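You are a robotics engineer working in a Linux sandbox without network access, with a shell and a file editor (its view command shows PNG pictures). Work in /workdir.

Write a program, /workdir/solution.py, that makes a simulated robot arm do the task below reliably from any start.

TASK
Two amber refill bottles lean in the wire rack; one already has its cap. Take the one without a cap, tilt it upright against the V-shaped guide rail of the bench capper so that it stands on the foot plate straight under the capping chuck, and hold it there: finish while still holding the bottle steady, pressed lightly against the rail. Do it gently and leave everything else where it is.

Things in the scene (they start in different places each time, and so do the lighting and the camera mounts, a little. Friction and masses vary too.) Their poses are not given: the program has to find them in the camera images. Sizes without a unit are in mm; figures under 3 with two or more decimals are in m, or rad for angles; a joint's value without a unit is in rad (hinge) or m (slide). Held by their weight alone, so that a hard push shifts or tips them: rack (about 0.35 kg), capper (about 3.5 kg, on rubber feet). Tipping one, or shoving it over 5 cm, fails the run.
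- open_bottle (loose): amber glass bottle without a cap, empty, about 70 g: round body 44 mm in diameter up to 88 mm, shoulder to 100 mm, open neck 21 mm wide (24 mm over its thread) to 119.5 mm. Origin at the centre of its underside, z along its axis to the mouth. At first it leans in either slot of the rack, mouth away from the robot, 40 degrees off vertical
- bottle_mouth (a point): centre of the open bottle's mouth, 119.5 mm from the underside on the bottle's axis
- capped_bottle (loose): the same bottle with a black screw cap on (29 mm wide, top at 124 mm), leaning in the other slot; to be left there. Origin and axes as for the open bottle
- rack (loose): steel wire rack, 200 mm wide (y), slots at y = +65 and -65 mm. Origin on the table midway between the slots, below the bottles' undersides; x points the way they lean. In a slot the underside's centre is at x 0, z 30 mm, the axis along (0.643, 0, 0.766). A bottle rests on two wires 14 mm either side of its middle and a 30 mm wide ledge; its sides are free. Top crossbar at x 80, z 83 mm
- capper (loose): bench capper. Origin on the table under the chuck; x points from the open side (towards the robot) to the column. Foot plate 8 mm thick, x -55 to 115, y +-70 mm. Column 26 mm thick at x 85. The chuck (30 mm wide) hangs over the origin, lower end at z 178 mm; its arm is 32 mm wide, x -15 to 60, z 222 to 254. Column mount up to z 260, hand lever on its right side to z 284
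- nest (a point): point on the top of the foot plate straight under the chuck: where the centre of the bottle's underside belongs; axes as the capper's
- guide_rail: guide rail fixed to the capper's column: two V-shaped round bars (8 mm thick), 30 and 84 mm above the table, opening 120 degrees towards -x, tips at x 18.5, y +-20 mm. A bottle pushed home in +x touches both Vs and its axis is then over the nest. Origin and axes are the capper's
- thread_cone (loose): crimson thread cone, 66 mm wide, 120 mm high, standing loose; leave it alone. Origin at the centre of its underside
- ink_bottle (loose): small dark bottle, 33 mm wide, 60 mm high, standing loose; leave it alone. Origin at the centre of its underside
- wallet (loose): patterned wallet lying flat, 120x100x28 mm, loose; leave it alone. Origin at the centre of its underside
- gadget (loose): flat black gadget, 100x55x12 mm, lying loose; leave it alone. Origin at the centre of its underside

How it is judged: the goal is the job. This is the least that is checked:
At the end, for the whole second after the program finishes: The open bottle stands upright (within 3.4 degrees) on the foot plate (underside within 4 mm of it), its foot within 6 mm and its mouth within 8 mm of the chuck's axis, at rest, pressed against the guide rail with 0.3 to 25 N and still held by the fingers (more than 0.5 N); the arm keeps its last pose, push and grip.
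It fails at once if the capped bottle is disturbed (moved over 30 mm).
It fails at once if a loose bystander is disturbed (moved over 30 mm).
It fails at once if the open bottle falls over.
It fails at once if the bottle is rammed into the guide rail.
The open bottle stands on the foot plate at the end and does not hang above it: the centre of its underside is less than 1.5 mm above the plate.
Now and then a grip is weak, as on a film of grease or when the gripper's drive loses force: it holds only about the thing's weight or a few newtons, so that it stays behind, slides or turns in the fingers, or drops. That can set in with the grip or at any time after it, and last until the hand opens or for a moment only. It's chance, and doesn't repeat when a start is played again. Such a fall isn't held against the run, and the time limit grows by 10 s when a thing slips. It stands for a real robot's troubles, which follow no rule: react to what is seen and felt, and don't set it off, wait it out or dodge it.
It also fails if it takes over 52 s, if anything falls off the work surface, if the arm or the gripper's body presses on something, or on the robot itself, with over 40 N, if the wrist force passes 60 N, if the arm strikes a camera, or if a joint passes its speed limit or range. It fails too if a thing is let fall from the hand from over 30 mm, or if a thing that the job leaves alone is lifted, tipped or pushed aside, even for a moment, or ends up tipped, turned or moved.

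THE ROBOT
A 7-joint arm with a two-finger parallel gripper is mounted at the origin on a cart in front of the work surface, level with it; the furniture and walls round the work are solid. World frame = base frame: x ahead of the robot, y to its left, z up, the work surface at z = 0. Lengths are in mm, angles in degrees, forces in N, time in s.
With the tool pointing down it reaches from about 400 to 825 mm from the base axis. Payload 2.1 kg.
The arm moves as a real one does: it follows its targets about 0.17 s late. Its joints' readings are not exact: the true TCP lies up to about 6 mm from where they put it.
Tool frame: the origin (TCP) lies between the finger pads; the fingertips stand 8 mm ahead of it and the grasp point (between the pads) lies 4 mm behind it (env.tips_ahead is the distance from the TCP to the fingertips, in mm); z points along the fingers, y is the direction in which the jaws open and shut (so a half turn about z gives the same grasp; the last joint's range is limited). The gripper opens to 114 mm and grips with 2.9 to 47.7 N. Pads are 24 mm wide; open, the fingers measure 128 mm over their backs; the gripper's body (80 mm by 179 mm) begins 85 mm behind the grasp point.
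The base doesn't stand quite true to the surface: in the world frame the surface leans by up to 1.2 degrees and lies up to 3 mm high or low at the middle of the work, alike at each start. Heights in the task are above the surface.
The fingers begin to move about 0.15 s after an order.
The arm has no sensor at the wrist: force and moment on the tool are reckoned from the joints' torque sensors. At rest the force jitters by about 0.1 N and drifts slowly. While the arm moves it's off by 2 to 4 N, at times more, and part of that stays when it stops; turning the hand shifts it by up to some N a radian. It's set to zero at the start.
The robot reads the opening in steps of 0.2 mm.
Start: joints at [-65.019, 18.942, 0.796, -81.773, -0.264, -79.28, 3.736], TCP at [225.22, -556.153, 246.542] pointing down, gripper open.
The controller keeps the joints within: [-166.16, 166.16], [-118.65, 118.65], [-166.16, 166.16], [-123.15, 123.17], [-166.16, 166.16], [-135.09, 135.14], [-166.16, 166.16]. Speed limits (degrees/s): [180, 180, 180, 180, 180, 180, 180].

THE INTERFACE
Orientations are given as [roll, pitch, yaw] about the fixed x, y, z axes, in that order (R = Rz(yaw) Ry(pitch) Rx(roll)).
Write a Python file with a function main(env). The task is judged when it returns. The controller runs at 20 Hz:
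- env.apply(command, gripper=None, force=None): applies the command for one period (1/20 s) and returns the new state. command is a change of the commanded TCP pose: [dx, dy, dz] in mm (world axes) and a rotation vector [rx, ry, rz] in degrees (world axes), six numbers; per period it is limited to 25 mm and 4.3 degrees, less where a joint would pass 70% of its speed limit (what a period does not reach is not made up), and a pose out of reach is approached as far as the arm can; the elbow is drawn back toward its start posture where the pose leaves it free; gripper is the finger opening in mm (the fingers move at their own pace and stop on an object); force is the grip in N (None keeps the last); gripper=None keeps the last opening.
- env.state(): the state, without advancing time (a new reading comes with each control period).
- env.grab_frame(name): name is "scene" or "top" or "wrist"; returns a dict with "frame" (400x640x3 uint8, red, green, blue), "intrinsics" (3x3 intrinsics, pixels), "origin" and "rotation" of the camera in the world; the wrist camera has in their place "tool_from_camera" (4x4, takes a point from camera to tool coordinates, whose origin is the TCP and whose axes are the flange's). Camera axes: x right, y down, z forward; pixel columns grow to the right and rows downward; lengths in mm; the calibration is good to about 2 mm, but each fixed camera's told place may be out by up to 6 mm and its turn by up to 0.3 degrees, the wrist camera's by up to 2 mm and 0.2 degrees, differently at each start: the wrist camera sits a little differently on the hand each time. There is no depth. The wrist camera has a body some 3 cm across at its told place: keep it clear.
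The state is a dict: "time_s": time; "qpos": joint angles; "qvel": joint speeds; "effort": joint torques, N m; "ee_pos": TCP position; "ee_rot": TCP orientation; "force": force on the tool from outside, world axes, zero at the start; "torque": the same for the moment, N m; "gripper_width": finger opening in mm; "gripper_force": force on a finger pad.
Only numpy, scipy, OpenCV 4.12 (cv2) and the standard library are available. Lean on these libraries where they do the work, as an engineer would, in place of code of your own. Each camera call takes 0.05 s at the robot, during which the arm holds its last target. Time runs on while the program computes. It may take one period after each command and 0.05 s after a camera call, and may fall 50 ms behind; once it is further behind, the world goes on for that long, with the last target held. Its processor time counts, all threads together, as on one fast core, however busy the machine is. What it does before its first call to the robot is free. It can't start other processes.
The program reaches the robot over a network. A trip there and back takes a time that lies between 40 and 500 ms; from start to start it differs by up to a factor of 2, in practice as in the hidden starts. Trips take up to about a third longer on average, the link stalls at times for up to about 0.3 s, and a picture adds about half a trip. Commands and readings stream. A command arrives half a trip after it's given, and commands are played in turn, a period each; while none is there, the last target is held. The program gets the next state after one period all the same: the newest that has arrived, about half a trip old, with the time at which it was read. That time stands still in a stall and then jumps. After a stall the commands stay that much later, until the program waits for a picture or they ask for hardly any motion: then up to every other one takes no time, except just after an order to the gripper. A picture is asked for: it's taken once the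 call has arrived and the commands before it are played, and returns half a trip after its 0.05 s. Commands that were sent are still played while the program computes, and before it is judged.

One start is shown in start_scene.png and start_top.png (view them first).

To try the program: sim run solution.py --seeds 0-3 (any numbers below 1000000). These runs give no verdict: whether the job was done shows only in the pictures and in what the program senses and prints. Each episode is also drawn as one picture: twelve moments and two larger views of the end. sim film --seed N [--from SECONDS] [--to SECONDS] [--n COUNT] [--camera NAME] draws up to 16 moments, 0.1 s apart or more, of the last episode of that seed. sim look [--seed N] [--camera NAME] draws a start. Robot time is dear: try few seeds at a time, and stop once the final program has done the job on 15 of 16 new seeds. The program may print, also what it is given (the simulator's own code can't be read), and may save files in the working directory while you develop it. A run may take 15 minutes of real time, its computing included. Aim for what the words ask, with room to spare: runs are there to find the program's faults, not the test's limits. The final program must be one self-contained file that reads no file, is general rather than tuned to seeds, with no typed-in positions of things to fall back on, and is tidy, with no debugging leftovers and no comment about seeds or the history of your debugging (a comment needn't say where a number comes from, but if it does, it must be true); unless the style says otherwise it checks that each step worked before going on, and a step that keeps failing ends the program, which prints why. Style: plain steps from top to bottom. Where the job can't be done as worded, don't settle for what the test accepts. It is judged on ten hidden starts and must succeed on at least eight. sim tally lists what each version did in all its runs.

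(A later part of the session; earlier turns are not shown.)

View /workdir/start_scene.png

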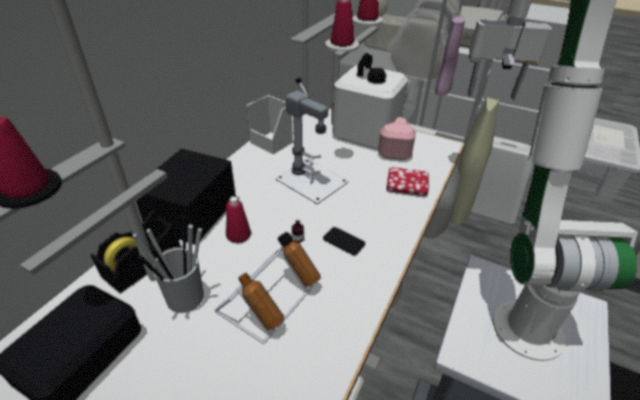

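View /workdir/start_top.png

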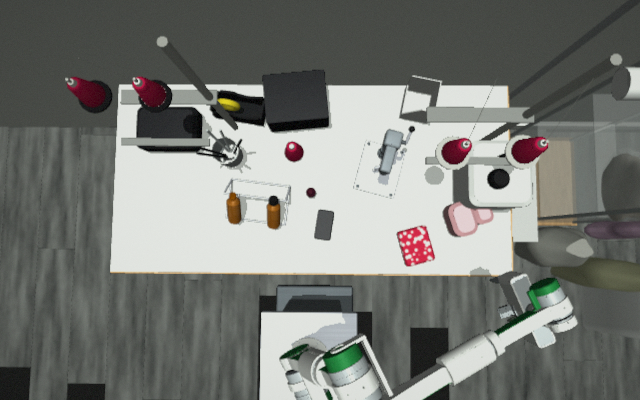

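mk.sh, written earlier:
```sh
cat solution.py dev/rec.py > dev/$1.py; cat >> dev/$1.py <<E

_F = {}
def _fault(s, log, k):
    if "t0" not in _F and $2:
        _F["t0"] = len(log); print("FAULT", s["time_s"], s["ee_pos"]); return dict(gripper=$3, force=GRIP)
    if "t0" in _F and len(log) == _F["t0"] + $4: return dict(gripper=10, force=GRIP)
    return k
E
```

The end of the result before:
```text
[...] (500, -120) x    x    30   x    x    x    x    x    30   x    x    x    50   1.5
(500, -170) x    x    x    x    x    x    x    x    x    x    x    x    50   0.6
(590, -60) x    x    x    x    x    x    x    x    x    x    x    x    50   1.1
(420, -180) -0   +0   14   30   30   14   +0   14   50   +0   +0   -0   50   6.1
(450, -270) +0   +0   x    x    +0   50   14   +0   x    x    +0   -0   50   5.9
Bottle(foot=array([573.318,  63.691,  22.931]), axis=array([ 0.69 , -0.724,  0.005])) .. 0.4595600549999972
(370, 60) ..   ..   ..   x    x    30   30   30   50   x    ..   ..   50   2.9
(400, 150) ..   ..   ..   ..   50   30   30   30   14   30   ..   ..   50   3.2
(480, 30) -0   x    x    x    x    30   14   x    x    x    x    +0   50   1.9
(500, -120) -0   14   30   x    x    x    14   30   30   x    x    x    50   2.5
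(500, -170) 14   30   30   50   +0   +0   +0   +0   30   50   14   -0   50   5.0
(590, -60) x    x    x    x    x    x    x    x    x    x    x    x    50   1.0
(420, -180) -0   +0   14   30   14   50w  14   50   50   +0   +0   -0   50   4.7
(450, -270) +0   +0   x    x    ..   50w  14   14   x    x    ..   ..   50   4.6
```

```bash
cd /workdir; python3 - <<'E'
from dev.ed import Ed
with Ed() as rep:
    rep('''# This hold puts''','''def pitch_of(held):
    return 90 - angle_between(held.axis, -Z)


# This hold puts''')
    rep("if angle_between(world.held.axis, -Z) > 83:","if pitch_of(world.held) < LEAST_PITCH:")
    rep("CROSS_HOLDS = [hold(0, BOTTLE_MIDDLE), hold(180, BOTTLE_MIDDLE)]\n","CROSS_HOLDS = [hold(0, BOTTLE_MIDDLE), hold(180, BOTTLE_MIDDLE)]\n# The pitches between which the hand can stand a bottle on the foot plate.\nLEAST_PITCH, MOST_PITCH = 8, 58\n")
    rep('''    if angle_between(world.held.axis, X) < 58:''','''    if pitch_of(world.held) < LEAST_PITCH:
        raise Failure("the bottle has turned too far in the fingers to be stood up")
    if pitch_of(world.held) < MOST_PITCH:''')
    rep('''    check_grip(robot, world)
    touch_down(robot, world)''','''    touch_down(robot, world)''')
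E
bash dev/mk.sh f_drop 's["gripper_force"] > 10 and s["ee_pos"][1] < 0 and s["ee_pos"][2] > 110' 52 8
bash dev/mk.sh f_drop2 's["gripper_force"] > 10 and s["ee_pos"][1] < -110 and s["ee_pos"][2] > 110' 52 8
bash dev/mk.sh f_slide 's["gripper_force"] > 10 and s["ee_pos"][1] < -150 and s["ee_pos"][2] > 110' 44.6 2
sim run dev/f_slide.py --seeds 13 & sim run dev/f_drop.py --seeds 11 & sim run dev/f_drop2.py --seeds 14 & wait
```

```text
seed 14: stopped at 35.68 s: the arm or the gripper's body pressed on something with over 40 N (arm wrist1 on thread_cone_3_c0) (35.68 s, 0.37 s of it while the program computed)
  peaks (forces smoothed over 0.04 s; joint_speed as a share of its limit): {'wrist_N': 12.17, 'joint_speed': 0.47}
  printed:
    FAULT 14.9 [ 542.59 -114.9   129.82]
    Attempt 1, at 15.9 s: the fingers are empty.
seed 13: ran (36.23 s, 0.05 s of it while the program computed)
  peaks (forces smoothed over 0.04 s; joint_speed as a share of its limit): {'wrist_N': 7.62, 'joint_speed': 0.51}
  printed:
    FAULT 15.9333 [ 561.92 -154.36  141.98]
    Attempt 1, at 16.8 s: the bottle has moved in the fingers.
    Done, holding the bottle against the rail: foot at x -0.3, y -0.7, z 0.1 mm from the nest, tilt 0.2 degrees, 6.8 N on the rail, 4.4 N on the plate.
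    log 34.9 data/r_16541.pkl [0.1, 0.3, 4.6, 9.1, 10.7, 11.6, 13.0, 16.8, 17.0, 25.4, 27.0, 27.9, 29.5, 31.0, 34.3, 34.4, 34.6, 34.7, 34.9]
seed 14 drawn, picture: /workdir/pics/film_20_14.png
1 run
seed 13 drawn, picture: /workdir/pics/film_21_13.png
1 run
seed 11: stopped at 52.00 s: out of time (52.0 s, 0.77 s of it while the program computed)
  peaks (forces smoothed over 0.04 s; joint_speed as a share of its limit): {'wrist_N': 2.25, 'joint_speed': 0.59}
  printed:
    FAULT 14.7083 [463.12  -6.13 125.28]
    Attempt 1, at 16.2 s: the fingers are empty.
    Attempt 3, at 47.0 s: the gripper has lost force.
    log 49.0 data/r_93719.pkl [0.1, 0.3, 4.1, 8.2, 10.1, 10.9, 12.3, 16.2, 16.3, 17.1, 17.2, 20.3, 20.7, 21.1, 25.8, 27.3, 28.1, 39.0, 44.5, 46.2, 47.0, 47.1]
seed 11 drawn, picture: /workdir/pics/film_19_11.png
1 run
```

View /workdir/pics/film_20_14.png

View /workdir/pics/film_19_11.png

```bash
cd /workdir; python3 -m dev.trace data/r_93719.pkl 16 49 10 q|cut -c1-160; python3 -m dev.trace data/r_93719.pkl 46.2 47.3 1|cut -c1-120;  python3 -m dev.trace data/r_16541.pkl 16.7 26 8|cut -c1-120
```

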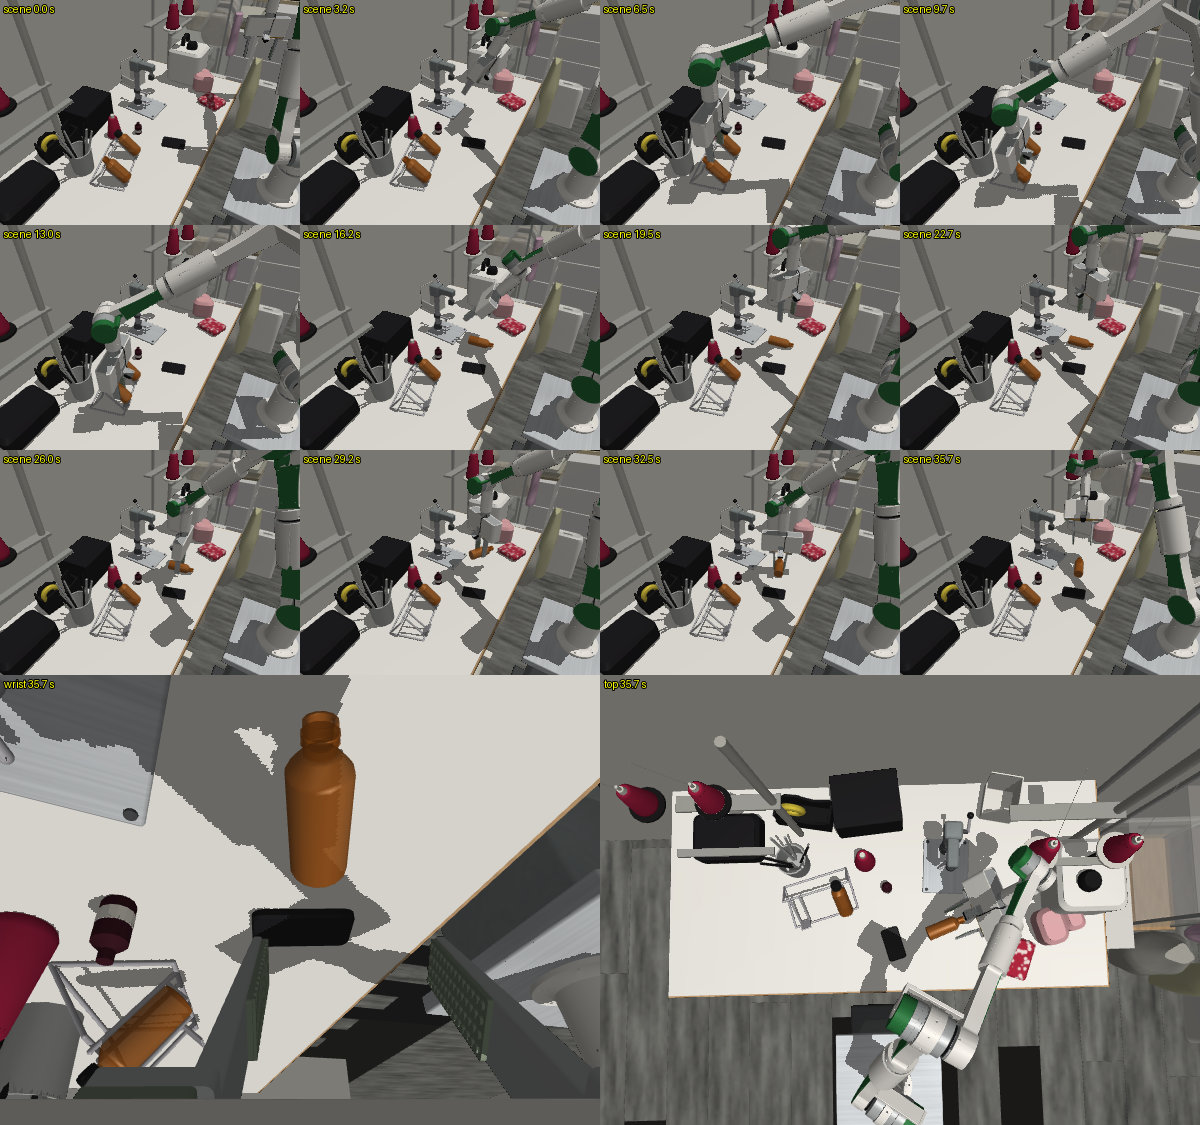

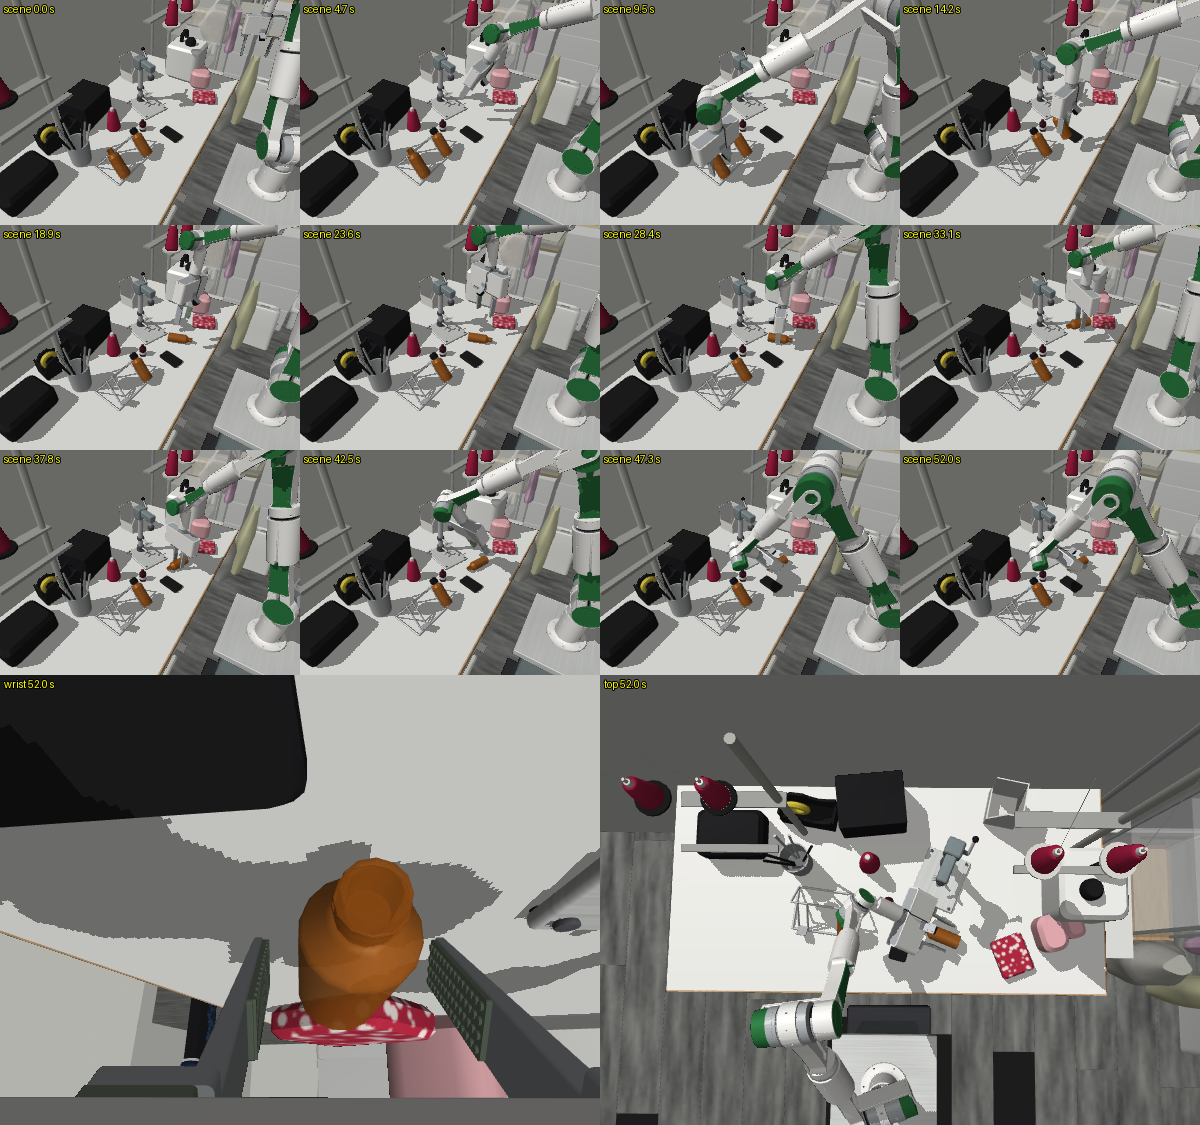

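```text
16.01 [0. 0. 0.] [0. 0. 0.] F [-0.1  0.2  1.3] w 10.0 0.0 [ -14.   10.  -19. -117.   56.  -47.  -99.] 
16.34 [0. 0. 0.] [ 0.  -0.1 -0.2] F [0.2 0.2 0.8] w 10.0 0.0 [ -14.   10.  -19. -117.   56.  -47.  -99.] {'gripper': 74.0, 'force': 18.0}
16.73 [0. 0. 0.] [ 0.1 -0.1 -0.1] F [0.1 0.3 1. ] w 37.9 0.0 [ -14.   10.  -19. -117.   56.  -47.  -99.] 
17.48 [-2.3  2.3  0.6] [-0.1  0.  -0.3] F [0.5 0.  0.2] w 74.1 0.0 [ -14.   10.  -19. -117.   56.  -47.  -99.] 
17.98 [-32.3  17.    8.2] [-18.1  13.2  -0.5] F [ 1.9 -1.3  0.1] w 74.1 0.0 [ -10.   10.  -20. -115.   47.  -49.  -82.] 
18.48 [-76.1   3.   29. ] [-62.5  17.4  14.2] F [2.1 0.  0.1] w 74.1 0.0 [  -2.    8.  -22. -111.   27.  -58.  -44.] 
18.98 [-101.9  -28.5   56.8] [-97.6 -13.2  42.7] F [1.3 0.1 1. ] w 74.1 0.0 [   2.    6.  -22. -107.    9.  -67.   -9.] 
19.48 [-105.2  -34.4   62.1] [-105.5  -31.7   59.4] F [1.6 1.  0.5] w 74.1 0.0 [   2.    6.  -19. -105.    2.  -70.    3.] 
19.98 [-105.2  -34.4   62.1] [-103.9  -34.4   63. ] F [ 2.1 -0.7 -0.6] w 74.1 0.0 [  -0.    5.  -17. -105.    2.  -70.    4.] 
20.73 [-105.2  -34.4   62.1] [-105.   -34.2   62. ] F [ 1.9 -0.1 -0.4] w 74.1 0.0 [  -2.    5.  -15. -106.    1.  -70.    4.] 
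21.58 [-104.9  -34.6   62.1] [-105.   -34.2   62. ] F [ 1.5  0.1 -0.2] w 74.1 0.0 [  -4.    4.  -13. -106.    1.  -70.    4.] 
22.08 [-101.3  -37.    62.2] [-105.1  -35.    61.6] F [2.4 0.1 0.5] w 74.1 0.0 [  -5.    4.  -13. -106.    1.  -70.   14.] 
22.57 [-95.6 -40.8  62.1] [-100.4  -38.4   61.4] F [ 0.5 -0.7  1.1] w 74.1 0.0 [  -5.    5.  -12. -105.    1.  -70.   38.] 
23.08 [-89.9 -44.5  62. ] [-94.  -41.1  61.3] F [-0.3  0.1  0.1] w 74.1 0.0 [  -5.    6.  -12. -104.    1.  -70.   66.] 
23.58 [-84.3 -48.3  61.7] [-88.5 -45.3  61.1] F [-1.5  1.4 -0.2] w 74.1 0.0 [  -5.    7.  -13. -103.    1.  -71.   93.] 
24.07 [-78.8 -52.1  58.2] [-83.3 -50.   60.6] F [-2.3  2.  -0.1] w 74.1 0.0 [  -5.    9.  -13. -102.    1.  -71.  120.] 
24.58 [-76.2 -53.9 -11.9] [-76.2 -53.3  26.7] F [-2.2  2.3  1.1] w 74.1 0.0 [  -5.   11.  -14. -104.    2.  -67.  140.] 
25.08 [-76.2 -53.9 -69.4] [-75.8 -53.9 -55. ] F [-1.7  2.4  1.1] w 74.1 0.0 [  -7.   16.  -12. -109.    3.  -56.  142.] 
25.58 [-76.2 -53.9 -70.3] [-75.8 -53.6 -70.1] F [-2.3  1.5  1.6] w 74.1 0.0 [  -7.   17.  -11. -110.    3.  -54.  142.] 
26.20 [-74.6 -53.3 -86.2] [-75.3 -53.9 -74.2] F [-3.   2.2  2. ] w 74.1 0.0 [  -8.   18.  -11. -110.    3.  -53.  142.] 
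26.70 [ -71.7  -52.2 -115.6] [ -72.5  -52.3 -106.6] F [-2.8  2.2  0.5] w 74.1 0.0 [  -9.   20.  -10. -112.    4.  -48.  141.] 
27.21 [ -71.7  -52.1 -116.3] [ -71.4  -51.9 -116.3] F [-2.1  2.7  0.9] w 74.1 0.0 [ -10.   21.   -9. -113.    5.  -47.  141.] 
27.38 [ -71.7  -52.1 -116.3] [ -71.4  -51.8 -116.5] F [-1.7  2.5  1. ] w 74.1 0.0 [ -10.   21.   -9. -113.    5.  -47.  141.] {'gripper': 10, 'force': 18.0}
27.82 [ -71.7  -52.1 -116.3] [ -71.5  -51.9 -116.6] F [-1.7  2.2  1.4] w 43.5 18.0 [ -10.   21.   -9. -113.    4.  -47.  141.] 
28.51 [ -71.7  -52.1 -104.5] [ -71.8  -51.9 -116.3] F [-2.4  3.1 -0.3] w 43.5 18.0 [ -10.   20.   -9. -113.    4.  -47.  141.] 
29.02 [-71.7 -52.1 -40.5] [-71.2 -52.6 -66.2] F [-1.9  2.8 -1.8] w 43.5 18.0 [ -10.   16.   -9. -111.    3.  -53.  140.] 
29.52 [-71.8 -52.1 -26. ] [-71.6 -52.  -27. ] F [-1.4  0.7 -1.1] w 43.5 18.0 [ -12.   13.   -7. -109.    2.  -58.  123.] 
30.02 [-72.  -52.1 -25.7] [-69.7 -52.6 -23.7] F [-2.4  2.  -1.2] w 43.5 18.0 [ -15.   12.   -3. -109.    1.  -59.   96.] 
30.52 [-72.1 -52.  -25.4] [-69.8 -52.6 -23.4] F [-1.   0.5 -1.3] w 43.5 18.0 [ -17.   12.   -0. -109.    0.  -59.   69.] 
31.01 [-72.2 -52.  -25.1] [-69.9 -52.5 -23.1] F [ 0.  -0.8 -1.3] w 43.5 18.0 [ -19.   11.    2. -110.   -0.  -59.   43.] 
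31.51 [-72.3 -51.9 -24.8] [-70.1 -52.5 -22.8] F [ 1.3  0.7 -1.3] w 43.5 18.0 [ -21.   11.    3. -110.   -1.  -59.   16.] 
32.02 [-72.5 -51.9 -24.5] [-70.2 -52.5 -22.5] F [ 2.3  1.2 -1.1] w 43.5 18.0 [ -22.   11.    5. -110.   -1.  -59.  -12.] 
32.52 [-72.6 -51.9 -24.2] [-70.3 -52.4 -22.2] F [ 2.7  2.2 -1.4] w 43.5 12.9 [ -23.   11.    6. -110.   -1.  -59.  -39.] 
33.01 [-72.7 -51.8 -33.5] [-70.8 -52.3 -22.7] F [ 3.   3.  -0.4] w 43.5 12.8 [ -24.   10.    7. -111.   -1.  -59.  -66.] 
33.51 [-72.8 -51.8 -96.9] [-69.9 -52.6 -65.3] F [3.2 3.3 0. ] w 43.5 12.8 [ -23.   13.    7. -113.   -2.  -53.  -82.] 
34.02 [ -72.8  -51.8 -113.9] [ -72.2  -52.  -112.1] F [2.9 3.  1. ] w 43.5 12.8 [ -22.   18.    5. -115.   -2.  -47.  -84.] 
34.51 [ -72.8  -51.8 -113.9] [ -74.2  -51.1 -114.9] F [2.4 3.4 0.3] w 43.5 12.8 [ -20.   18.    3. -115.   -1.  -47.  -84.] 
35.01 [ -72.8  -51.8 -114. ] [ -72.4  -51.7 -114.1] F [2.3 4.1 0.2] w 43.5 12.8 [ -19.   18.    2. -115.   -1.  -47.  -84.] 
35.51 [ -72.8  -51.8 -114.7] [ -72.6  -51.6 -114.6] F [ 2.6  4.3 -0. ] w 43.5 12.8 [ -19.   18.    1. -115.   -0.  -47.  -85.] 
36.02 [ -72.8  -51.8 -115.4] [ -72.6  -51.6 -115.2] F [2.5 4.2 0.1] w 43.5 12.8 [ -18.   19.    0. -115.    0.  -47.  -85.] 
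36.51 [ -72.8  -51.8 -116.1] [ -72.5  -51.6 -115.9] F [ 2.   4.1 -0.3] w 43.5 12.8 [ -17.   19.   -1. -115.    1.  -47.  -85.] 
37.02 [ -72.8  -51.8 -116.6] [ -72.6  -51.6 -116.3] F [2.3 4.1 1.7] w 43.5 12.8 [ -17.   19.   -1. -114.    1.  -47.  -86.] 
37.52 [ -72.8  -51.8 -117. ] [ -72.6  -51.7 -116.9] F [2.2 4.2 1.6] w 43.5 12.8 [ -16.   19.   -2. -114.    1.  -47.  -86.] 
38.02 [ -72.8  -51.8 -117.3] [ -72.6  -51.7 -117.3] F [2.1 4.2 2. ] w 43.5 12.8 [ -16.   19.   -2. -114.    1.  -47.  -86.] 
38.52 [ -72.8  -51.8 -117.6] [ -72.6  -51.7 -117.6] F [2.1 4.4 1.9] w 43.5 12.8 [ -16.   19.   -2. -114.    1.  -47.  -86.] 
39.38 [ -72.8  -51.8 -117.8] [ -72.6  -51.6 -118. ] F [1.9 4.4 2.5] w 43.5 12.8 [ -15.   19.   -3. -114.    2.  -46.  -86.] {'gripper': 74.0, 'force': 18.0}
39.43 [ -72.8  -51.8 -117.8] [ -72.6  -51.6 -118. ] F [1.8 4.5 2.3] w 43.5 12.8 [ -15.   19.   -3. -114.    2.  -46.  -86.] 
39.98 [ -72.8  -51.9 -114. ] [ -72.6  -51.7 -118.1] F [1.7 4.4 1.3] w 74.1 0.0 [ -15.   19.   -3. -114.    2.  -46.  -86.] 
40.48 [-72.7 -52.  -77.6] [ -72.6  -51.5 -101. ] F [ 2.7  4.  -0.8] w 74.1 0.0 [ -15.   18.   -3. -113.    2.  -49.  -86.] 
40.97 [-72.7 -52.1 -67.8] [-72.4 -51.9 -69.9] F [ 3.   3.8 -0.1] w 74.1 0.0 [ -15.   15.   -4. -112.    1.  -53.  -86.] 
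41.47 [-73.8 -51.  -67.3] [-72.7 -51.8 -68. ] F [ 2.9  3.  -0. ] w 74.1 0.0 [ -14.   15.   -4. -112.    1.  -53.  -86.] 
41.98 [-86.3 -40.  -46.2] [-79.6 -44.7 -58.2] F [ 2.9  4.  -0.7] w 74.1 0.0 [  -9.   16.   -4. -110.   -6.  -58.  -79.] 
42.48 [-76.3 -31.4  16.9] [-82.9 -33.7 -10.2] F [ 3.7  5.  -2.4] w 74.1 0.0 [   5.   19.   -4. -106.  -24.  -74.  -59.] 
42.97 [-60.3 -24.3 -14.8] [-60.4 -22.8  15. ] F [ 2.8  7.  -1.5] w 74.1 0.0 [  15.   25.   -6. -104.  -36.  -82.  -44.] 
43.48 [-59.9 -24.  -81.1] [-57.7 -22.7 -64.4] F [ 3.6  6.  -2.9] w 74.1 0.0 [  17.   34.   -7. -106.  -38.  -76.  -35.] 
43.98 [-59.9 -24.  -83.2] [-59.7 -24.1 -83.1] F [ 3.8  6.9 -2.2] w 74.1 0.0 [  17.   36.   -8. -107.  -38.  -74.  -35.] 
44.59 [-60.  -24.2 -83.3] [-60.2 -23.9 -83.5] F [ 3.   6.8 -2.6] w 74.1 0.0 [  18.   36.   -9. -107.  -37.  -74.  -35.] 
45.09 [-67.7 -45.7 -99.6] [-61.6 -32.3 -90.8] F [ 4.   7.5 -3.4] w 74.1 0.0 [  18.   36.  -10. -107.  -38.  -72.  -35.] 
45.59 [ -73.5  -61.5 -111.6] [ -72.5  -59.  -109.8] F [ 3.7  6.4 -2.7] w 74.1 0.0 [  17.   38.  -11. -109.  -39.  -68.  -35.] 
46.22 [ -73.5  -61.5 -111.6] [ -73.7  -61.8 -111.8] F [ 3.9  6.4 -3.6] w 74.1 0.0 [  18.   38.  -12. -109.  -39.  -67.  -35.] {'gripper': 10, 'force': 18.0}
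46.73 [ -73.5  -61.5 -111.6] [ -74.1  -61.5 -111.9] F [ 4.7  5.8 -3.1] w 43.5 18.0 [  18.   38.  -12. -109.  -39.  -67.  -35.] 
47.47 [ -74.4  -60.9 -111.7] [ -73.5  -61.1 -111.9] F [ 3.7  5.5 -2.8] w 43.5 5.1 [  18.   38.  -13. -109.  -39.  -67.  -35.] 
47.97 [ -75.9  -60.  -111.9] [ -74.2  -59.8 -111.8] F [ 4.4  6.3 -3.5] w 43.5 5.1 [  18.   38.  -13. -109.  -38.  -67.  -35.] 
48.47 [ -75.9  -60.  -111.9] [ -75.4  -59.9 -111.8] F [ 4.2  6.7 -2.2] w 43.5 5.1 [  19.   38.  -13. -109.  -38.  -67.  -35.] {'gripper': 74.0, 'force': 18.0}
48.97 [ -75.7  -59.4 -111.5] [ -76.   -59.8 -112.2] F [ 3.9  7.  -2.5] w 73.6 0.0 [  19.   39.  -13. -109.  -38.  -67.  -35.] 
46.22 [0. 0. 0.] [0. 0. 0.] F [ 3.9  6.4 -3.6] w 74.1 0.0  {'gripper': 10, 'force': 18.0}
46.27 [0. 0. 0.] [-0.   0.1 -0. ] F [ 3.8  6.4 -3.4] w 74.1 0.0  
46.33 [0. 0. 0.] [-0.   0.2 -0. ] F [ 3.7  6.3 -3.6] w 74.1 0.0  
46.38 [0. 0. 0.] [-0.1  0.2 -0.1] F [ 3.9  6.2 -3.5] w 73.8 0.0  
46.42 [0. 0. 0.] [-0.1  0.3 -0.1] F [ 4.   6.3 -3.5] w 71.0 0.0  
46.48 [0. 0. 0.] [-0.2  0.3 -0.1] F [ 3.9  6.  -3.6] w 64.7 0.0  
46.52 [0. 0. 0.] [-0.2  0.3 -0.1] F [ 4.3  6.2 -3.4] w 58.3 0.0  
46.57 [0. 0. 0.] [-0.3  0.3 -0.1] F [ 4.4  6.4 -3.7] w 52.8 0.0  
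46.62 [0. 0. 0.] [-0.5  0.3 -0.1] F [ 4.   6.2 -2.8] w 44.9 0.0  
46.67 [0. 0. 0.] [-0.3  0.3 -0.1] F [ 4.9  6.  -3.1] w 43.5 18.0  
46.73 [0. 0. 0.] [-0.4  0.3 -0.1] F [ 4.7  5.8 -3.1] w 43.5 18.0  
46.77 [0. 0. 0.] [-0.4  0.3 -0.1] F [ 4.8  6.  -2.9] w 43.5 18.0  
46.83 [0. 0. 0.] [-0.5  0.3 -0.2] F [ 4.3  6.2 -2.8] w 43.5 10.1  
46.88 [0. 0. 0.] [-0.5  0.3 -0.2] F [ 4.4  6.  -2.9] w 43.5 5.5  
47.16 [-0.  0. -0.] [ 0.1  0.4 -0.1] F [ 4.   5.9 -2.6] w 43.5 5.1  
47.22 [-0.1  0.1 -0. ] [ 0.2  0.4 -0.1] F [ 4.1  5.7 -2.9] w 43.5 5.1  
47.27 [-0.2  0.1 -0. ] [ 0.2  0.5 -0.1] F [ 3.9  5.7 -2.9] w 43.5 5.1  
17.11 [ 0.7 -0.1 -0.4] [-0. -0. -0.] F [ 0.8 -2.4 -2.5] w 43.9 18.0  
17.51 [ 23.   -1.7 -22.6] [ 6.1  0.1 -7.5] F [-0.6 -3.2 -1.4] w 43.9 18.0  
17.91 [ 46.6  -3.4 -59.1] [ 34.4  -2.2 -40.2] F [-1.  -3.  -1.9] w 43.9 18.0  
18.31 [ 47.7  -3.5 -65.5] [ 47.   -3.4 -64.5] F [-0.8 -3.  -2.7] w 43.9 18.0  
18.71 [ 47.7  -3.5 -65.5] [ 47.7  -3.5 -65.5] F [-0.5 -3.3 -2.6] w 43.9 18.0  
19.11 [ 47.7  -3.5 -66. ] [ 47.9  -3.6 -65.5] F [-0.5 -3.7 -2.9] w 43.9 18.0  
19.51 [ 47.7  -3.5 -66.7] [ 48.1  -3.6 -65.9] F [-0.2 -3.1 -2.9] w 43.9 18.0  
19.91 [ 47.7  -3.5 -67.3] [ 48.4  -3.8 -66.3] F [-0.4 -3.2 -2.5] w 43.9 18.0  
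20.31 [ 47.7  -3.5 -67.9] [ 48.5  -3.8 -66.8] F [ 0.1 -3.1 -2.4] w 43.9 18.0  
20.71 [ 47.7  -3.5 -68.4] [ 47.8  -3.5 -68. ] F [ 0.7 -3.9 -2.2] w 43.9 18.0  
21.11 [ 47.7  -3.5 -69. ] [ 47.8  -3.5 -68.6] F [ 0.5 -3.9 -2.2] w 43.9 18.0  
21.51 [ 47.7  -3.5 -69.4] [ 47.9  -3.5 -69. ] F [ 0.6 -3.6 -1.2] w 43.9 18.0  
21.91 [ 47.7  -3.5 -69.5] [ 48.1  -3.6 -69. ] F [ 0.3 -3.6  0.1] w 43.9 18.0  
21.96 [ 47.7  -3.5 -69.5] [ 48.1  -3.6 -69. ] F [ 0.2 -3.5  0.5] w 43.9 18.0  {'gripper': 74.0, 'force': 18.0}
22.31 [ 47.7  -3.5 -69.5] [ 47.3  -3.3 -70.2] F [ 0.3 -3.1 -0.8] w 57.3 0.0  
22.71 [ 41.5  -4.1 -62. ] [ 47.1  -3.3 -70.4] F [ 0.9 -3.3 -0.8] w 74.1 0.0  
23.07 [ 22.   -5.7 -38.8] [ 36.5  -4.8 -57.4] F [ 0.4 -3.1 -3.9] w 74.1 0.0  
23.51 [ 15.7  -6.3 -31.2] [ 21.   -5.7 -37.6] F [ 0.3 -2.5 -2.3] w 74.1 0.0  
23.91 [ 15.7  -6.3 -31.2] [ 15.9  -6.2 -31.4] F [-0.1 -3.8 -3.1] w 74.1 0.0  
24.31 [ 15.6  -6.9 -36.3] [ 15.7  -5.9 -31.5] F [-0.2 -3.6 -3.2] w 74.1 0.0  
24.71 [ 15.3  -8.  -45. ] [ 15.5  -7.3 -39.5] F [-0.  -3.1 -2.8] w 74.1 0.0  
25.11 [ 15.2  -8.1 -46. ] [ 15.2  -8.2 -45.7] F [-0.3 -3.1 -2.4] w 74.1 0.0  
25.67 [ 19.5  -7.7 -51. ] [ 15.4  -8.1 -46.3] F [-0.1 -3.1 -1.7] w 74.1 0.0
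```

```bash
cd /workdir; python3 - <<'E'
from dev.u import *
import solution as S
V=lambda f:S.View(f[2],S.pose_from_rpy(f[3]['ee_pos'],f[3]['ee_rot']))
log,fr=pickle.load(open('data/r_16541.pkl','rb'))
log,fr2=pickle.load(open('data/r_97322.pkl','rb'))
rows=[]
for F in (fr,fr2):
    a=cv2.resize(F[0][2]['frame'][115:195,180:280,::-1],None,fx=8,fy=8,interpolation=cv2.INTER_CUBIC)
    b=cv2.resize(F[1][2]['frame'][160:320,80:280,::-1],None,fx=4,fy=4,interpolation=cv2.INTER_CUBIC)
    rows.append(np.hstack([a,b]))
cv2.imwrite('m.png',np.vstack(rows))
E
```

View /workdir/m.png

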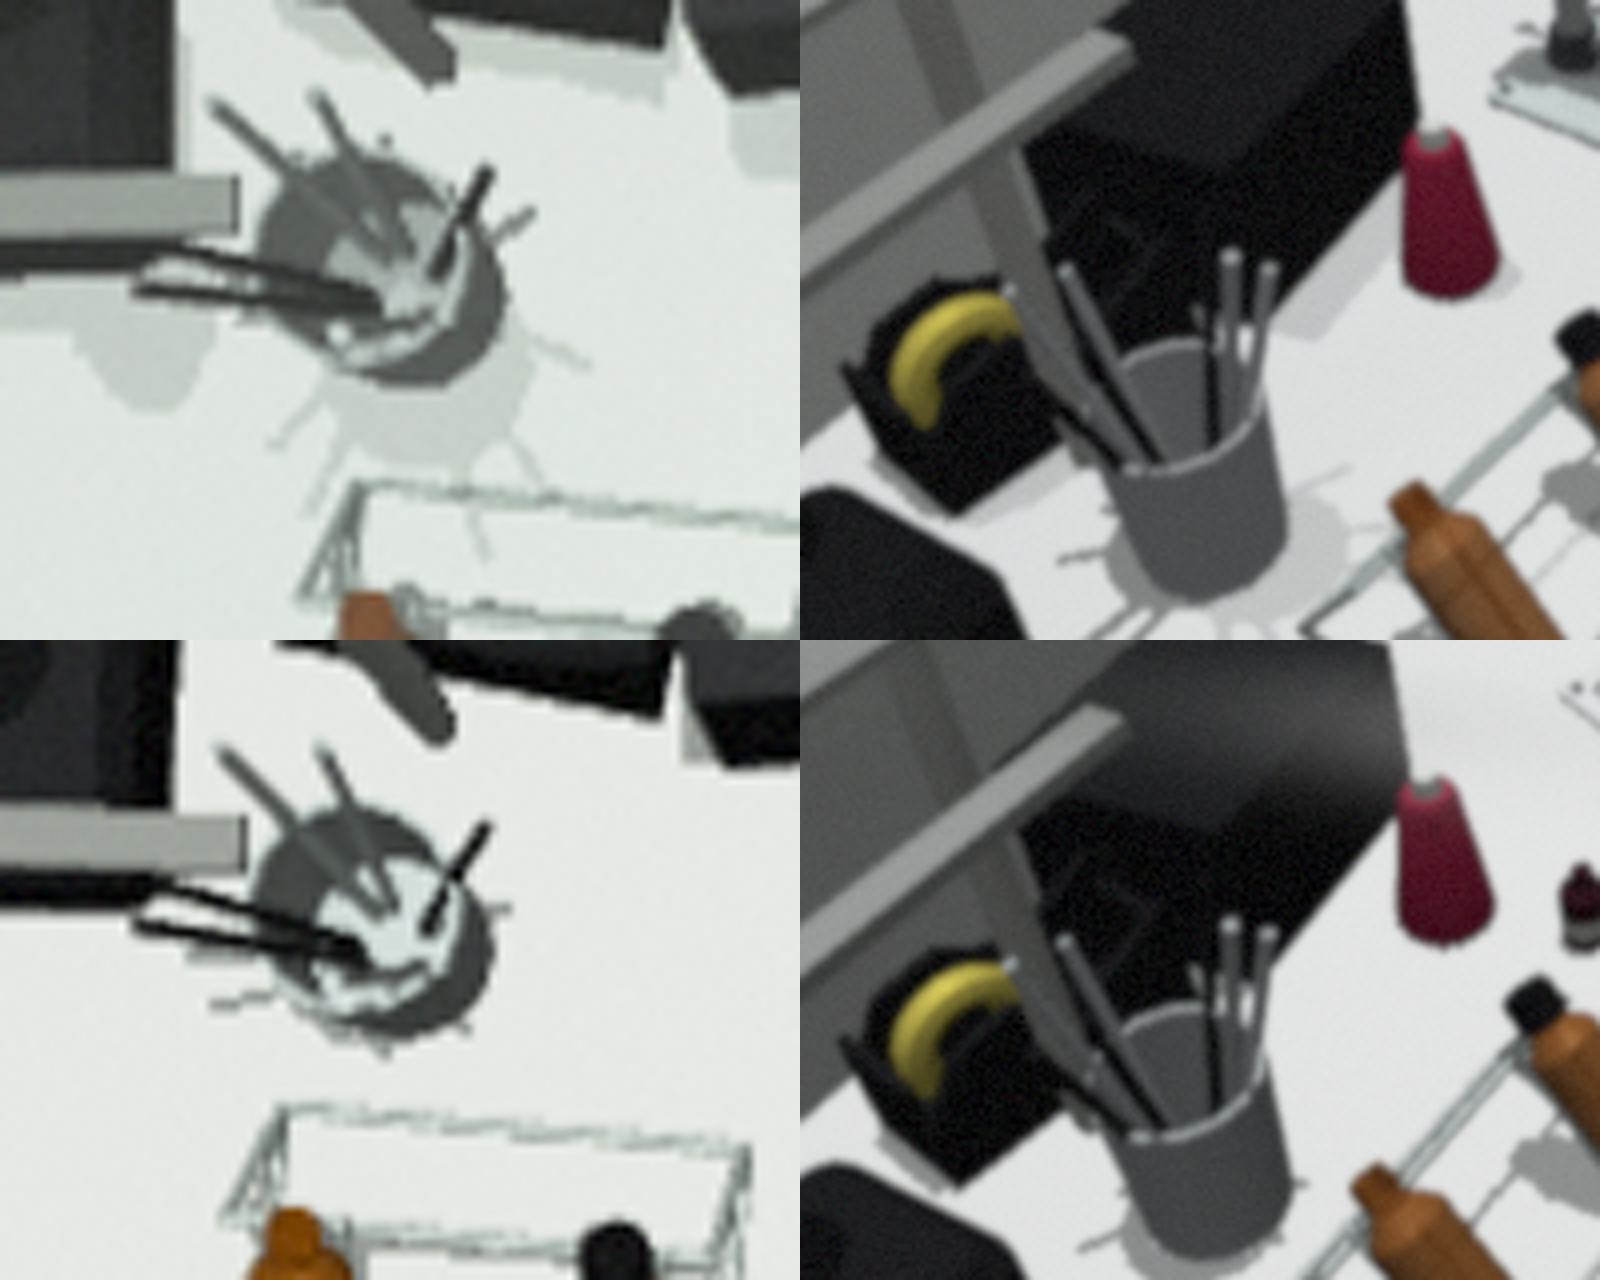

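```bash
cd /workdir; python3 - <<'E'
from dev.u import *
import solution as S,glob
V=lambda f:S.View(f[2],S.pose_from_rpy(f[3]['ee_pos'],f[3]['ee_rot']))
log,F=pickle.load(open('data/r_97322.pkl','rb'));t,s=V(F[0]),V(F[1])
def ray(v,p): r=v.camera[:3,:3]@np.linalg.solve(v.intrinsics,[*p,1]);return v.camera[:3,3],r/np.linalg.norm(r)
def tri(a,b):
    o1,r1=ray(t,(180+a[0]/8-.5,115+(a[1]-640)/8-.5));o2,r2=ray(s,(80+(b[0]-800)/4-.5,160+(b[1]-640)/4-.5));k=np.linalg.lstsq(np.c_[r1,-r2],o2-o1,rcond=None)[0];return ((o1+k[0]*r1+o2+k[1]*r2)/2).round(),round(np.linalg.norm(o1+k[0]*r1-o2-k[1]*r2))
T=dict(blk1=(135,925),blk2=(160,888),g1=(220,745),g2=(322,748),blk3=(490,822),wa=(320,1000),wb=(430,985),barnear=(245,868),barfar=(245,818))
Sx=dict(a=(1008,962),b=(1064,940),c=(1231,922),d=(1267,932),e=(1195,972),f=(1050,1075),g=(1095,1057),bn=(1120,720),bf=(1090,705))
for k,a in T.items(): print(k,[(n,*tri(a,b)) for n,b in Sx.items() if tri(a,b)[1]<14])
for n in sorted(glob.glob('data/r_*.pkl')):
    log,fr=pickle.load(open(n,'rb'));rk,b,c=S.find_rack(V(fr[0]))
    f=[f for f in fr if f[3]['gripper_force']>10][0];v=V(f);print(n,'rack',rk[:2,3].round(),round(S.bearing(rk[:3,0])),'camera',v.camera[:3,3].round())
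E
```

```text
blk1 [('b', array([639., 323., 266.]), 5), ('f', array([653., 342., 194.]), 7), ('g', array([644., 334., 202.]), 11), ('bn', array([616., 291., 368.]), 9), ('bf', array([619., 293., 375.]), 2)]
blk2 [('b', array([654., 316., 253.]), 0), ('f', array([668., 336., 179.]), 2), ('bf', array([631., 286., 366.]), 3)]
g1 [('a', array([717., 307., 203.]), 4)]
g2 [('b', array([722., 273., 184.]), 3), ('f', array([742., 292.,  94.]), 2), ('bf', array([690., 243., 317.]), 6)]
blk3 [('e', array([707., 218., 117.]), 5)]
wa [('c', array([617., 260., 231.]), 1), ('e', array([627., 270., 203.]), 13)]
wb [('d', array([631., 228., 189.]), 1)]
barnear [('g', array([679., 307., 155.]), 3), ('bn', array([644., 264., 339.]), 2), ('bf', array([647., 267., 347.]), 10)]
barfar [('b', array([687., 294., 218.]), 0), ('f', array([705., 314., 136.]), 1), ('bf', array([661., 264., 342.]), 3)]
data/r_16188.pkl rack [472. 234.] 15 camera [555. 334. 230.]
data/r_16402.pkl rack [468. 187.] 21 camera [579. 176. 232.]
data/r_16541.pkl rack [449. 214.] -10 camera [562. 281. 233.]
data/r_17515.pkl rack [487. 224.] -5 camera [597. 303. 231.]
data/r_17657.pkl rack [446. 161.] 11 camera [559. 134. 235.]
data/r_18385.pkl rack [500. 171.] 10 camera [591. 277. 230.]
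data/r_2396.pkl rack [464. 175.] -3 camera [558. 114. 233.]
data/r_516.pkl rack [480. 222.] 21 camera [595. 209. 233.]
data/r_5342.pkl rack [451. 162.] 6 camera [558. 117. 232.]
data/r_90346.pkl rack [510. 172.] 16 camera [616. 149. 235.]
data/r_91628.pkl rack [464. 225.] 17 camera [578. 207. 235.]
data/r_92738.pkl rack [463. 212.] -1 camera [567. 157. 233.]
data/r_93719.pkl rack [441. 191.] -11 camera [568. 260. 231.]
data/r_97322.pkl rack [460. 232.] -7 camera [574. 304. 231.]
```

```bash
cd /workdir; python3 - <<'E'
from dev.u import *
import solution as S,glob
V=lambda f:S.View(f[2],S.pose_from_rpy(f[3]['ee_pos'],f[3]['ee_rot']))
ims=[]
P=np.array([[617,260,231],[631,228,189],[650,235,195],[653,342,194],[668,336,179]],float)
log,p1=pickle.load(open('data/p1.pkl','rb'))
L=[p1[7+1]]+[pickle.load(open(f'data/r_{n}.pkl','rb'))[1][3] for n in ('17515','18385','90346')]
for f in L:
    v=V(f);im=np.clip(v.image[:,:,::-1]*230,0,255).astype(np.uint8).copy();im=cv2.copyMakeBorder(im,150,0,0,0,0)
    for i,p in enumerate(v.project(P)): cv2.putText(im,str(i),tuple(np.int32(p+[0,150])),0,.5,(0,0,255),1);cv2.circle(im,tuple(np.int32(p+[0,150])),2,(0,255,0),-1)
    ims.append(im);print(v.camera[:3,3],v.project(P).round().tolist())
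cv2.imwrite('m.png',np.vstack([np.hstack(ims[:2]),np.hstack(ims[2:])]))
E
sim film --seed 7 --from 8 --to 14 --n 4 --camera top
```

View /workdir/m.png

```text
[462.986 283.689 398.903] [[393.0, -112.0], [435.0, -67.0], [429.0, -109.0], [239.0, -127.0], [256.0, -128.0]]
[597.843 301.24  283.511] [[642.0, -88.0], [636.0, -81.0], [638.0, -208.0], [82.0, -165.0], [132.0, -202.0]]
[586.09  275.126 283.456] [[489.0, -138.0], [562.0, -61.0], [581.0, -194.0], [13.0, -345.0], [97.0, -349.0]]
[622.133 159.816 283.456] [[-505.0, -96.0], [33.0, -21.0], [-15.0, -147.0], [-632.0, -370.0], [-445.0, -364.0]]
picture: /workdir/pics/part_3_7.png
```

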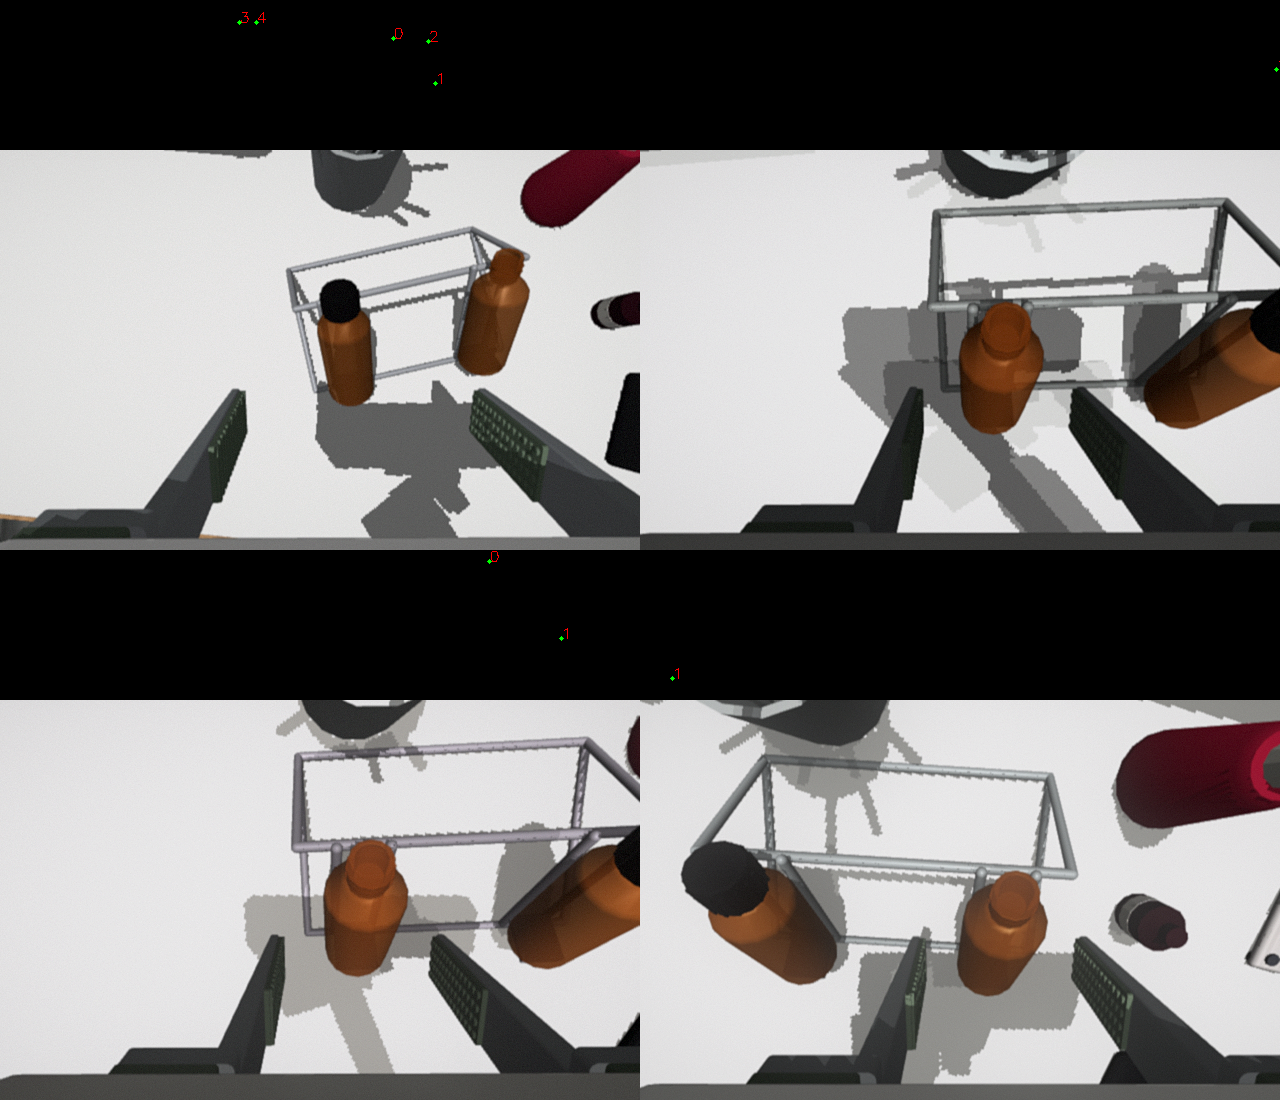

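```bash
cd /workdir; python3 - <<'E'
from dev.ed import Ed
s=open('solution.py').read()
def cut(a,b): return s[s.index(a):s.index(b)]
with Ed() as rep:
    rep("((58, -39, -188), (92, -5, -153)), ((-45, -45, -370), (45, 45, -170))]","((58, -39, -188), (92, -5, -153)), ((-45, -45, -280), (45, 45, -170)),\n              ((-70, -70, -385), (70, 70, -280))]\n# Furniture overhangs the far side of the bench: above this height the hand keeps within this radius.\nOVERHANG_HEIGHT, OVERHANG_RADIUS = 280.0, 670.0")
    rep('''        cluttered = np.all(''','''        if np.any((points[:, 2] > OVERHANG_HEIGHT) & (np.linalg.norm(points[:, :2], axis=1) > OVERHANG_RADIUS)):
            return False
        cluttered = np.all(''')
    rep('"""Whether the points keep off the bench, the rack, the capper and what both cameras see as clutter."""','"""Whether the points keep off the rack, the capper, the furniture and what both cameras see as clutter."""')
    rep(cut("    def move(","        ticks = np.linspace"),'''    def move(self, *goals):
        """Go through the poses with rounded corners and come to rest at the last."""
        poses = np.array([self.target, *goals])
        legs = [difference(start, end) for start, end in zip(poses, poses[1:])]
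        durations = [max(np.linalg.norm(shift) / SPEED, np.linalg.norm(rotation / TURN_SPEEDS), 1e-3)
                     for shift, rotation in legs]
        times = np.r_[0, np.cumsum(durations)]
''')
    rep("CREEP_SPEED = 1.6\n","")
    rep("STANDOFF = 50.0\n","SPEED = 280.0\nTURN_SPEEDS = np.array([52.0, 52.0, 78.0])\nSTANDOFF = 50.0\n")
    rep("def press(self, directions, pushes, zero, travel):","def press(self, directions, pushes, zero, speed, travel=7.0):")
    rep("CREEP_SPEED * np.clip","speed * np.clip")
    rep("+ extra, zero, 7):","+ extra, zero, speed=1.6):")
    rep("robot.mean_force(0.25), 7)","robot.mean_force(0.25), speed=3.2)")
    rep(cut("def choose_grasp(","    if world.is_on_plate(world.bottle):\n        grasp"),'''def choose_grasp(world, start):
    """The hold to take the bottle with, the hand pose that gives it, and the way from start to just before it."""
    if world.is_in_slot():
        grasp = hand_at(NEST_HOLD, world.bottle, np.cross(-Z, world.bottle.axis))
        # Coming in low from the near side keeps the camera under the furniture behind the rack.
        near_side = shifted(backed_off(grasp), 45 * Z - 45 * world.rack[:3, 0])
        return NEST_HOLD, grasp, [*sweep(start, near_side), backed_off(grasp)]
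''')
    rep(cut("    held, grasp, way = choose_grasp(world, robot.target)","    for _ in range(4):"),'''    held, grasp, way = choose_grasp(world, withdrawn(robot.target))
    distance, angle = np.linalg.norm(difference(robot.target, grasp), axis=1)
    if distance > 30 or angle > 12:
        withdraw(robot)
        robot.move(*way)
''')
    rep('''def overhead(hand):''','''def withdrawn(hand):
    """The hand backed off if it is low enough to be round the bottle."""
    return backed_off(hand) if hand[2, 3] < 110 else hand


def overhead(hand):''')
    rep('''def take_bottle(''','''def withdraw(robot):
    goal = withdrawn(robot.target)
    if goal is not robot.target:
        robot.move(goal)


def take_bottle(''')
    rep('''    if robot.target[2, 3] < 120:
        robot.move(backed_off(robot.target))
    if world.held is None:
''','''    if world.held is None:
        withdraw(robot)
''')
    rep("< 0.6 * GRIP","< 0.5 * GRIP")
E
sed -i 's/w.held,g=S.choose_grasp(w)/w.held,g,_=S.choose_grasp(w,S.pointing([500,-150,160],-5,66))/' dev/off5.py; sed -i '/^  w=S.survey(R())/,$d' dev/off5.py; python3 -m dev.off5 | sed -n '3,4p;23,26p'; python3 -m dev.off12
bash dev/mk.sh f_drop 's["gripper_force"] > 10 and s["ee_pos"][1] < 0 and s["ee_pos"][2] > 110' 52 8
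bash dev/mk.sh f_drop2 's["gripper_force"] > 10 and s["ee_pos"][1] < -110 and s["ee_pos"][2] > 110' 52 8
bash dev/mk.sh f_slide 's["gripper_force"] > 10 and s["ee_pos"][1] < -150 and s["ee_pos"][2] > 110' 44.6 2
sim run dev/f_slide.py --seeds 15 & sim run dev/f_drop.py --seeds 11 & sim run dev/f_drop2.py --seeds 14 & wait
```

```text
-15 450 1 625 t 3.5 cap 39 handcap 39 low 77 chuck 46 j4 -118.0 j6 -43 vj 109 step 13 2.6
-15 450 1 670 t 3.5 cap 39 handcap 24 low 79 chuck 56 j4 -119.2 j6 -26 vj 91 step 14 2.3
25 500 1 625 t 3.2 cap 40 handcap 39 low 79 chuck 16 j4 -118.5 j6 -43 vj 83 step 13 2.3
25 500 1 670 t 3.3 cap 40 handcap 39 low 81 chuck 42 j4 -119.6 j6 -26 vj 54 step 13 2.3
25 500 -1 625 t 2.7 cap 86 handcap 39 low 79 chuck 16 j4 -118.7 j6 -43 vj 85 step 12 2.3
25 500 -1 670 t 2.8 cap 86 handcap 39 low 81 chuck 42 j4 -119.7 j6 -26 vj 56 step 13 2.4
Bottle(foot=array([ 430.6  , -230.566,   27.794]), axis=array([ 0.376,  0.927, -0.014])) 30 0.6023767050000002
(370, 60) ..   ..   ..   x    30   14   ..   x    ..   ..   ..   ..   50   2.9
(400, 150) x    ..   ..   ..   x    x    x    ..   ..   14   x    x    50   3.3
(480, 30) ..   x    x    x    x    x    ..   x    x    x    x    x    50   1.1
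(500, -120) x    x    30   x    x    x    x    x    ..   x    x    x    50   1.6
(500, -170) x    x    x    x    x    x    x    x    x    x    x    x    50   0.8
(590, -60) x    x    x    x    x    x    x    x    x    x    x    x    50   1.3
(420, -180) -0   +0   14   14   14   14   +0   14   30   +0   +0   -0   50   6.8
(450, -270) +0   +0   x    x    +0   +0   +0   +0   x    x    +0   -0   50   5.2
Bottle(foot=array([573.318,  63.691,  22.931]), axis=array([ 0.69 , -0.724,  0.005])) .. 0.15224053100000035
(370, 60) ..   ..   ..   x    x    30   30   30   30   x    ..   ..   50   2.2
(400, 150) ..   ..   ..   ..   50   14   14   14   14   30   ..   ..   50   3.6
(480, 30) -0   x    x    x    x    +0   +0   x    x    x    x    +0   50   3.2
(500, -120) -0   14   30   x    x    x    +0   +0   14   x    x    x    50   3.7
(500, -170) 14   30   30   +0   +0   +0   +0   +0   14   50   14   -0   50   7.8
(590, -60) x    x    x    x    x    x    x    x    x    x    x    x    50   1.0
(420, -180) -0   +0   14   14   14   14   14   14   30   +0   +0   -0   50   5.8
(450, -270) +0   +0   x    x    ..   ..   +0   +0   x    x    ..   ..   50   3.6
seed 14: stopped at 52.00 s: out of time (52.0 s, 0.51 s of it while the program computed)
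  peaks (forces smoothed over 0.04 s; joint_speed as a share of its limit): {'wrist_N': 12.97, 'joint_speed': 0.46}
  printed:
    Attempt 1, at 10.3 s: the gripper has lost force.
    FAULT 15.6833 [ 542.78 -114.1   129.93]
    Attempt 2, at 16.6 s: the fingers are empty.
    log 49.0 data/r_92547.pkl [0.1, 0.3, 4.1, 7.7, 9.5, 10.3, 10.4, 11.0, 11.8, 13.2, 16.6, 16.8, 17.6, 17.7, 20.4, 20.9, 25.2, 26.7, 27.6, 33.6, 38.8, 40.5, 41.3, 42.6, 47.0, 48.7]
seed 14 drawn, picture: /workdir/pics/film_23_14.png
1 run
seed 11: stopped at 52.00 s: out of time (52.0 s, 0.52 s of it while the program computed)
  peaks (forces smoothed over 0.04 s; joint_speed as a share of its limit): {'wrist_N': 3.47, 'joint_speed': 0.64}
  printed:
    FAULT 13.85 [463.46  -6.52 125.41]
    Attempt 1, at 15.3 s: the fingers are empty.
    log 49.0 data/r_93719.pkl [0.1, 0.3, 4.1, 7.5, 9.3, 10.1, 11.5, 15.3, 15.4, 16.3, 16.4, 19.6, 20.0, 24.3, 26.2, 27.0, 34.7, 39.7, 41.3, 42.1, 43.5, 47.7]
seed 11 drawn, picture: /workdir/pics/film_24_11.png
1 run
seed 15: ran (55.33 s, 0.23 s of it while the program computed)
  peaks (forces smoothed over 0.04 s; joint_speed as a share of its limit): {'wrist_N': 7.07, 'joint_speed': 0.6}
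  printed:
    FAULT 15.225 [ 520.72 -155.95  139.53]
    Attempt 1, at 16.3 s: the bottle has moved in the fingers.
    Attempt 2, at 32.5 s: the plate and the rail are not both felt.
    Attempt 3, at 44.1 s: the plate and the rail are not both felt.
    log 49.0 data/r_96311.pkl [0.1, 0.2, 4.0, 8.3, 10.2, 11.0, 12.4, 16.3, 16.4, 20.1, 21.5, 22.3, 23.8, 25.2, 32.6, 33.2, 34.6, 35.4, 36.9, 38.3, 44.2, 44.8, 46.2, 47.0, 48.5]
    Done, holding the bottle against the rail: foot at x 0.0, y -0.3, z -0.5 mm from the nest, tilt 0.2 degrees, 5.5 N on the rail, 5.0 N on the plate.
    log 53.9 data/r_96311.pkl [0.1, 0.2, 4.0, 8.3, 10.2, 11.0, 12.4, 16.3, 16.4, 20.1, 21.5, 22.3, 23.8, 25.2, 32.6, 33.2, 34.6, 35.4, 36.9, 38.3, 44.2, 44.8, 46.2, 47.0, 48.5, 50.0, 53.3, 53.4, 53.5, 53.7, 53.8, 53.9]
seed 15 drawn, picture: /workdir/pics/film_22_15.png
1 run
```

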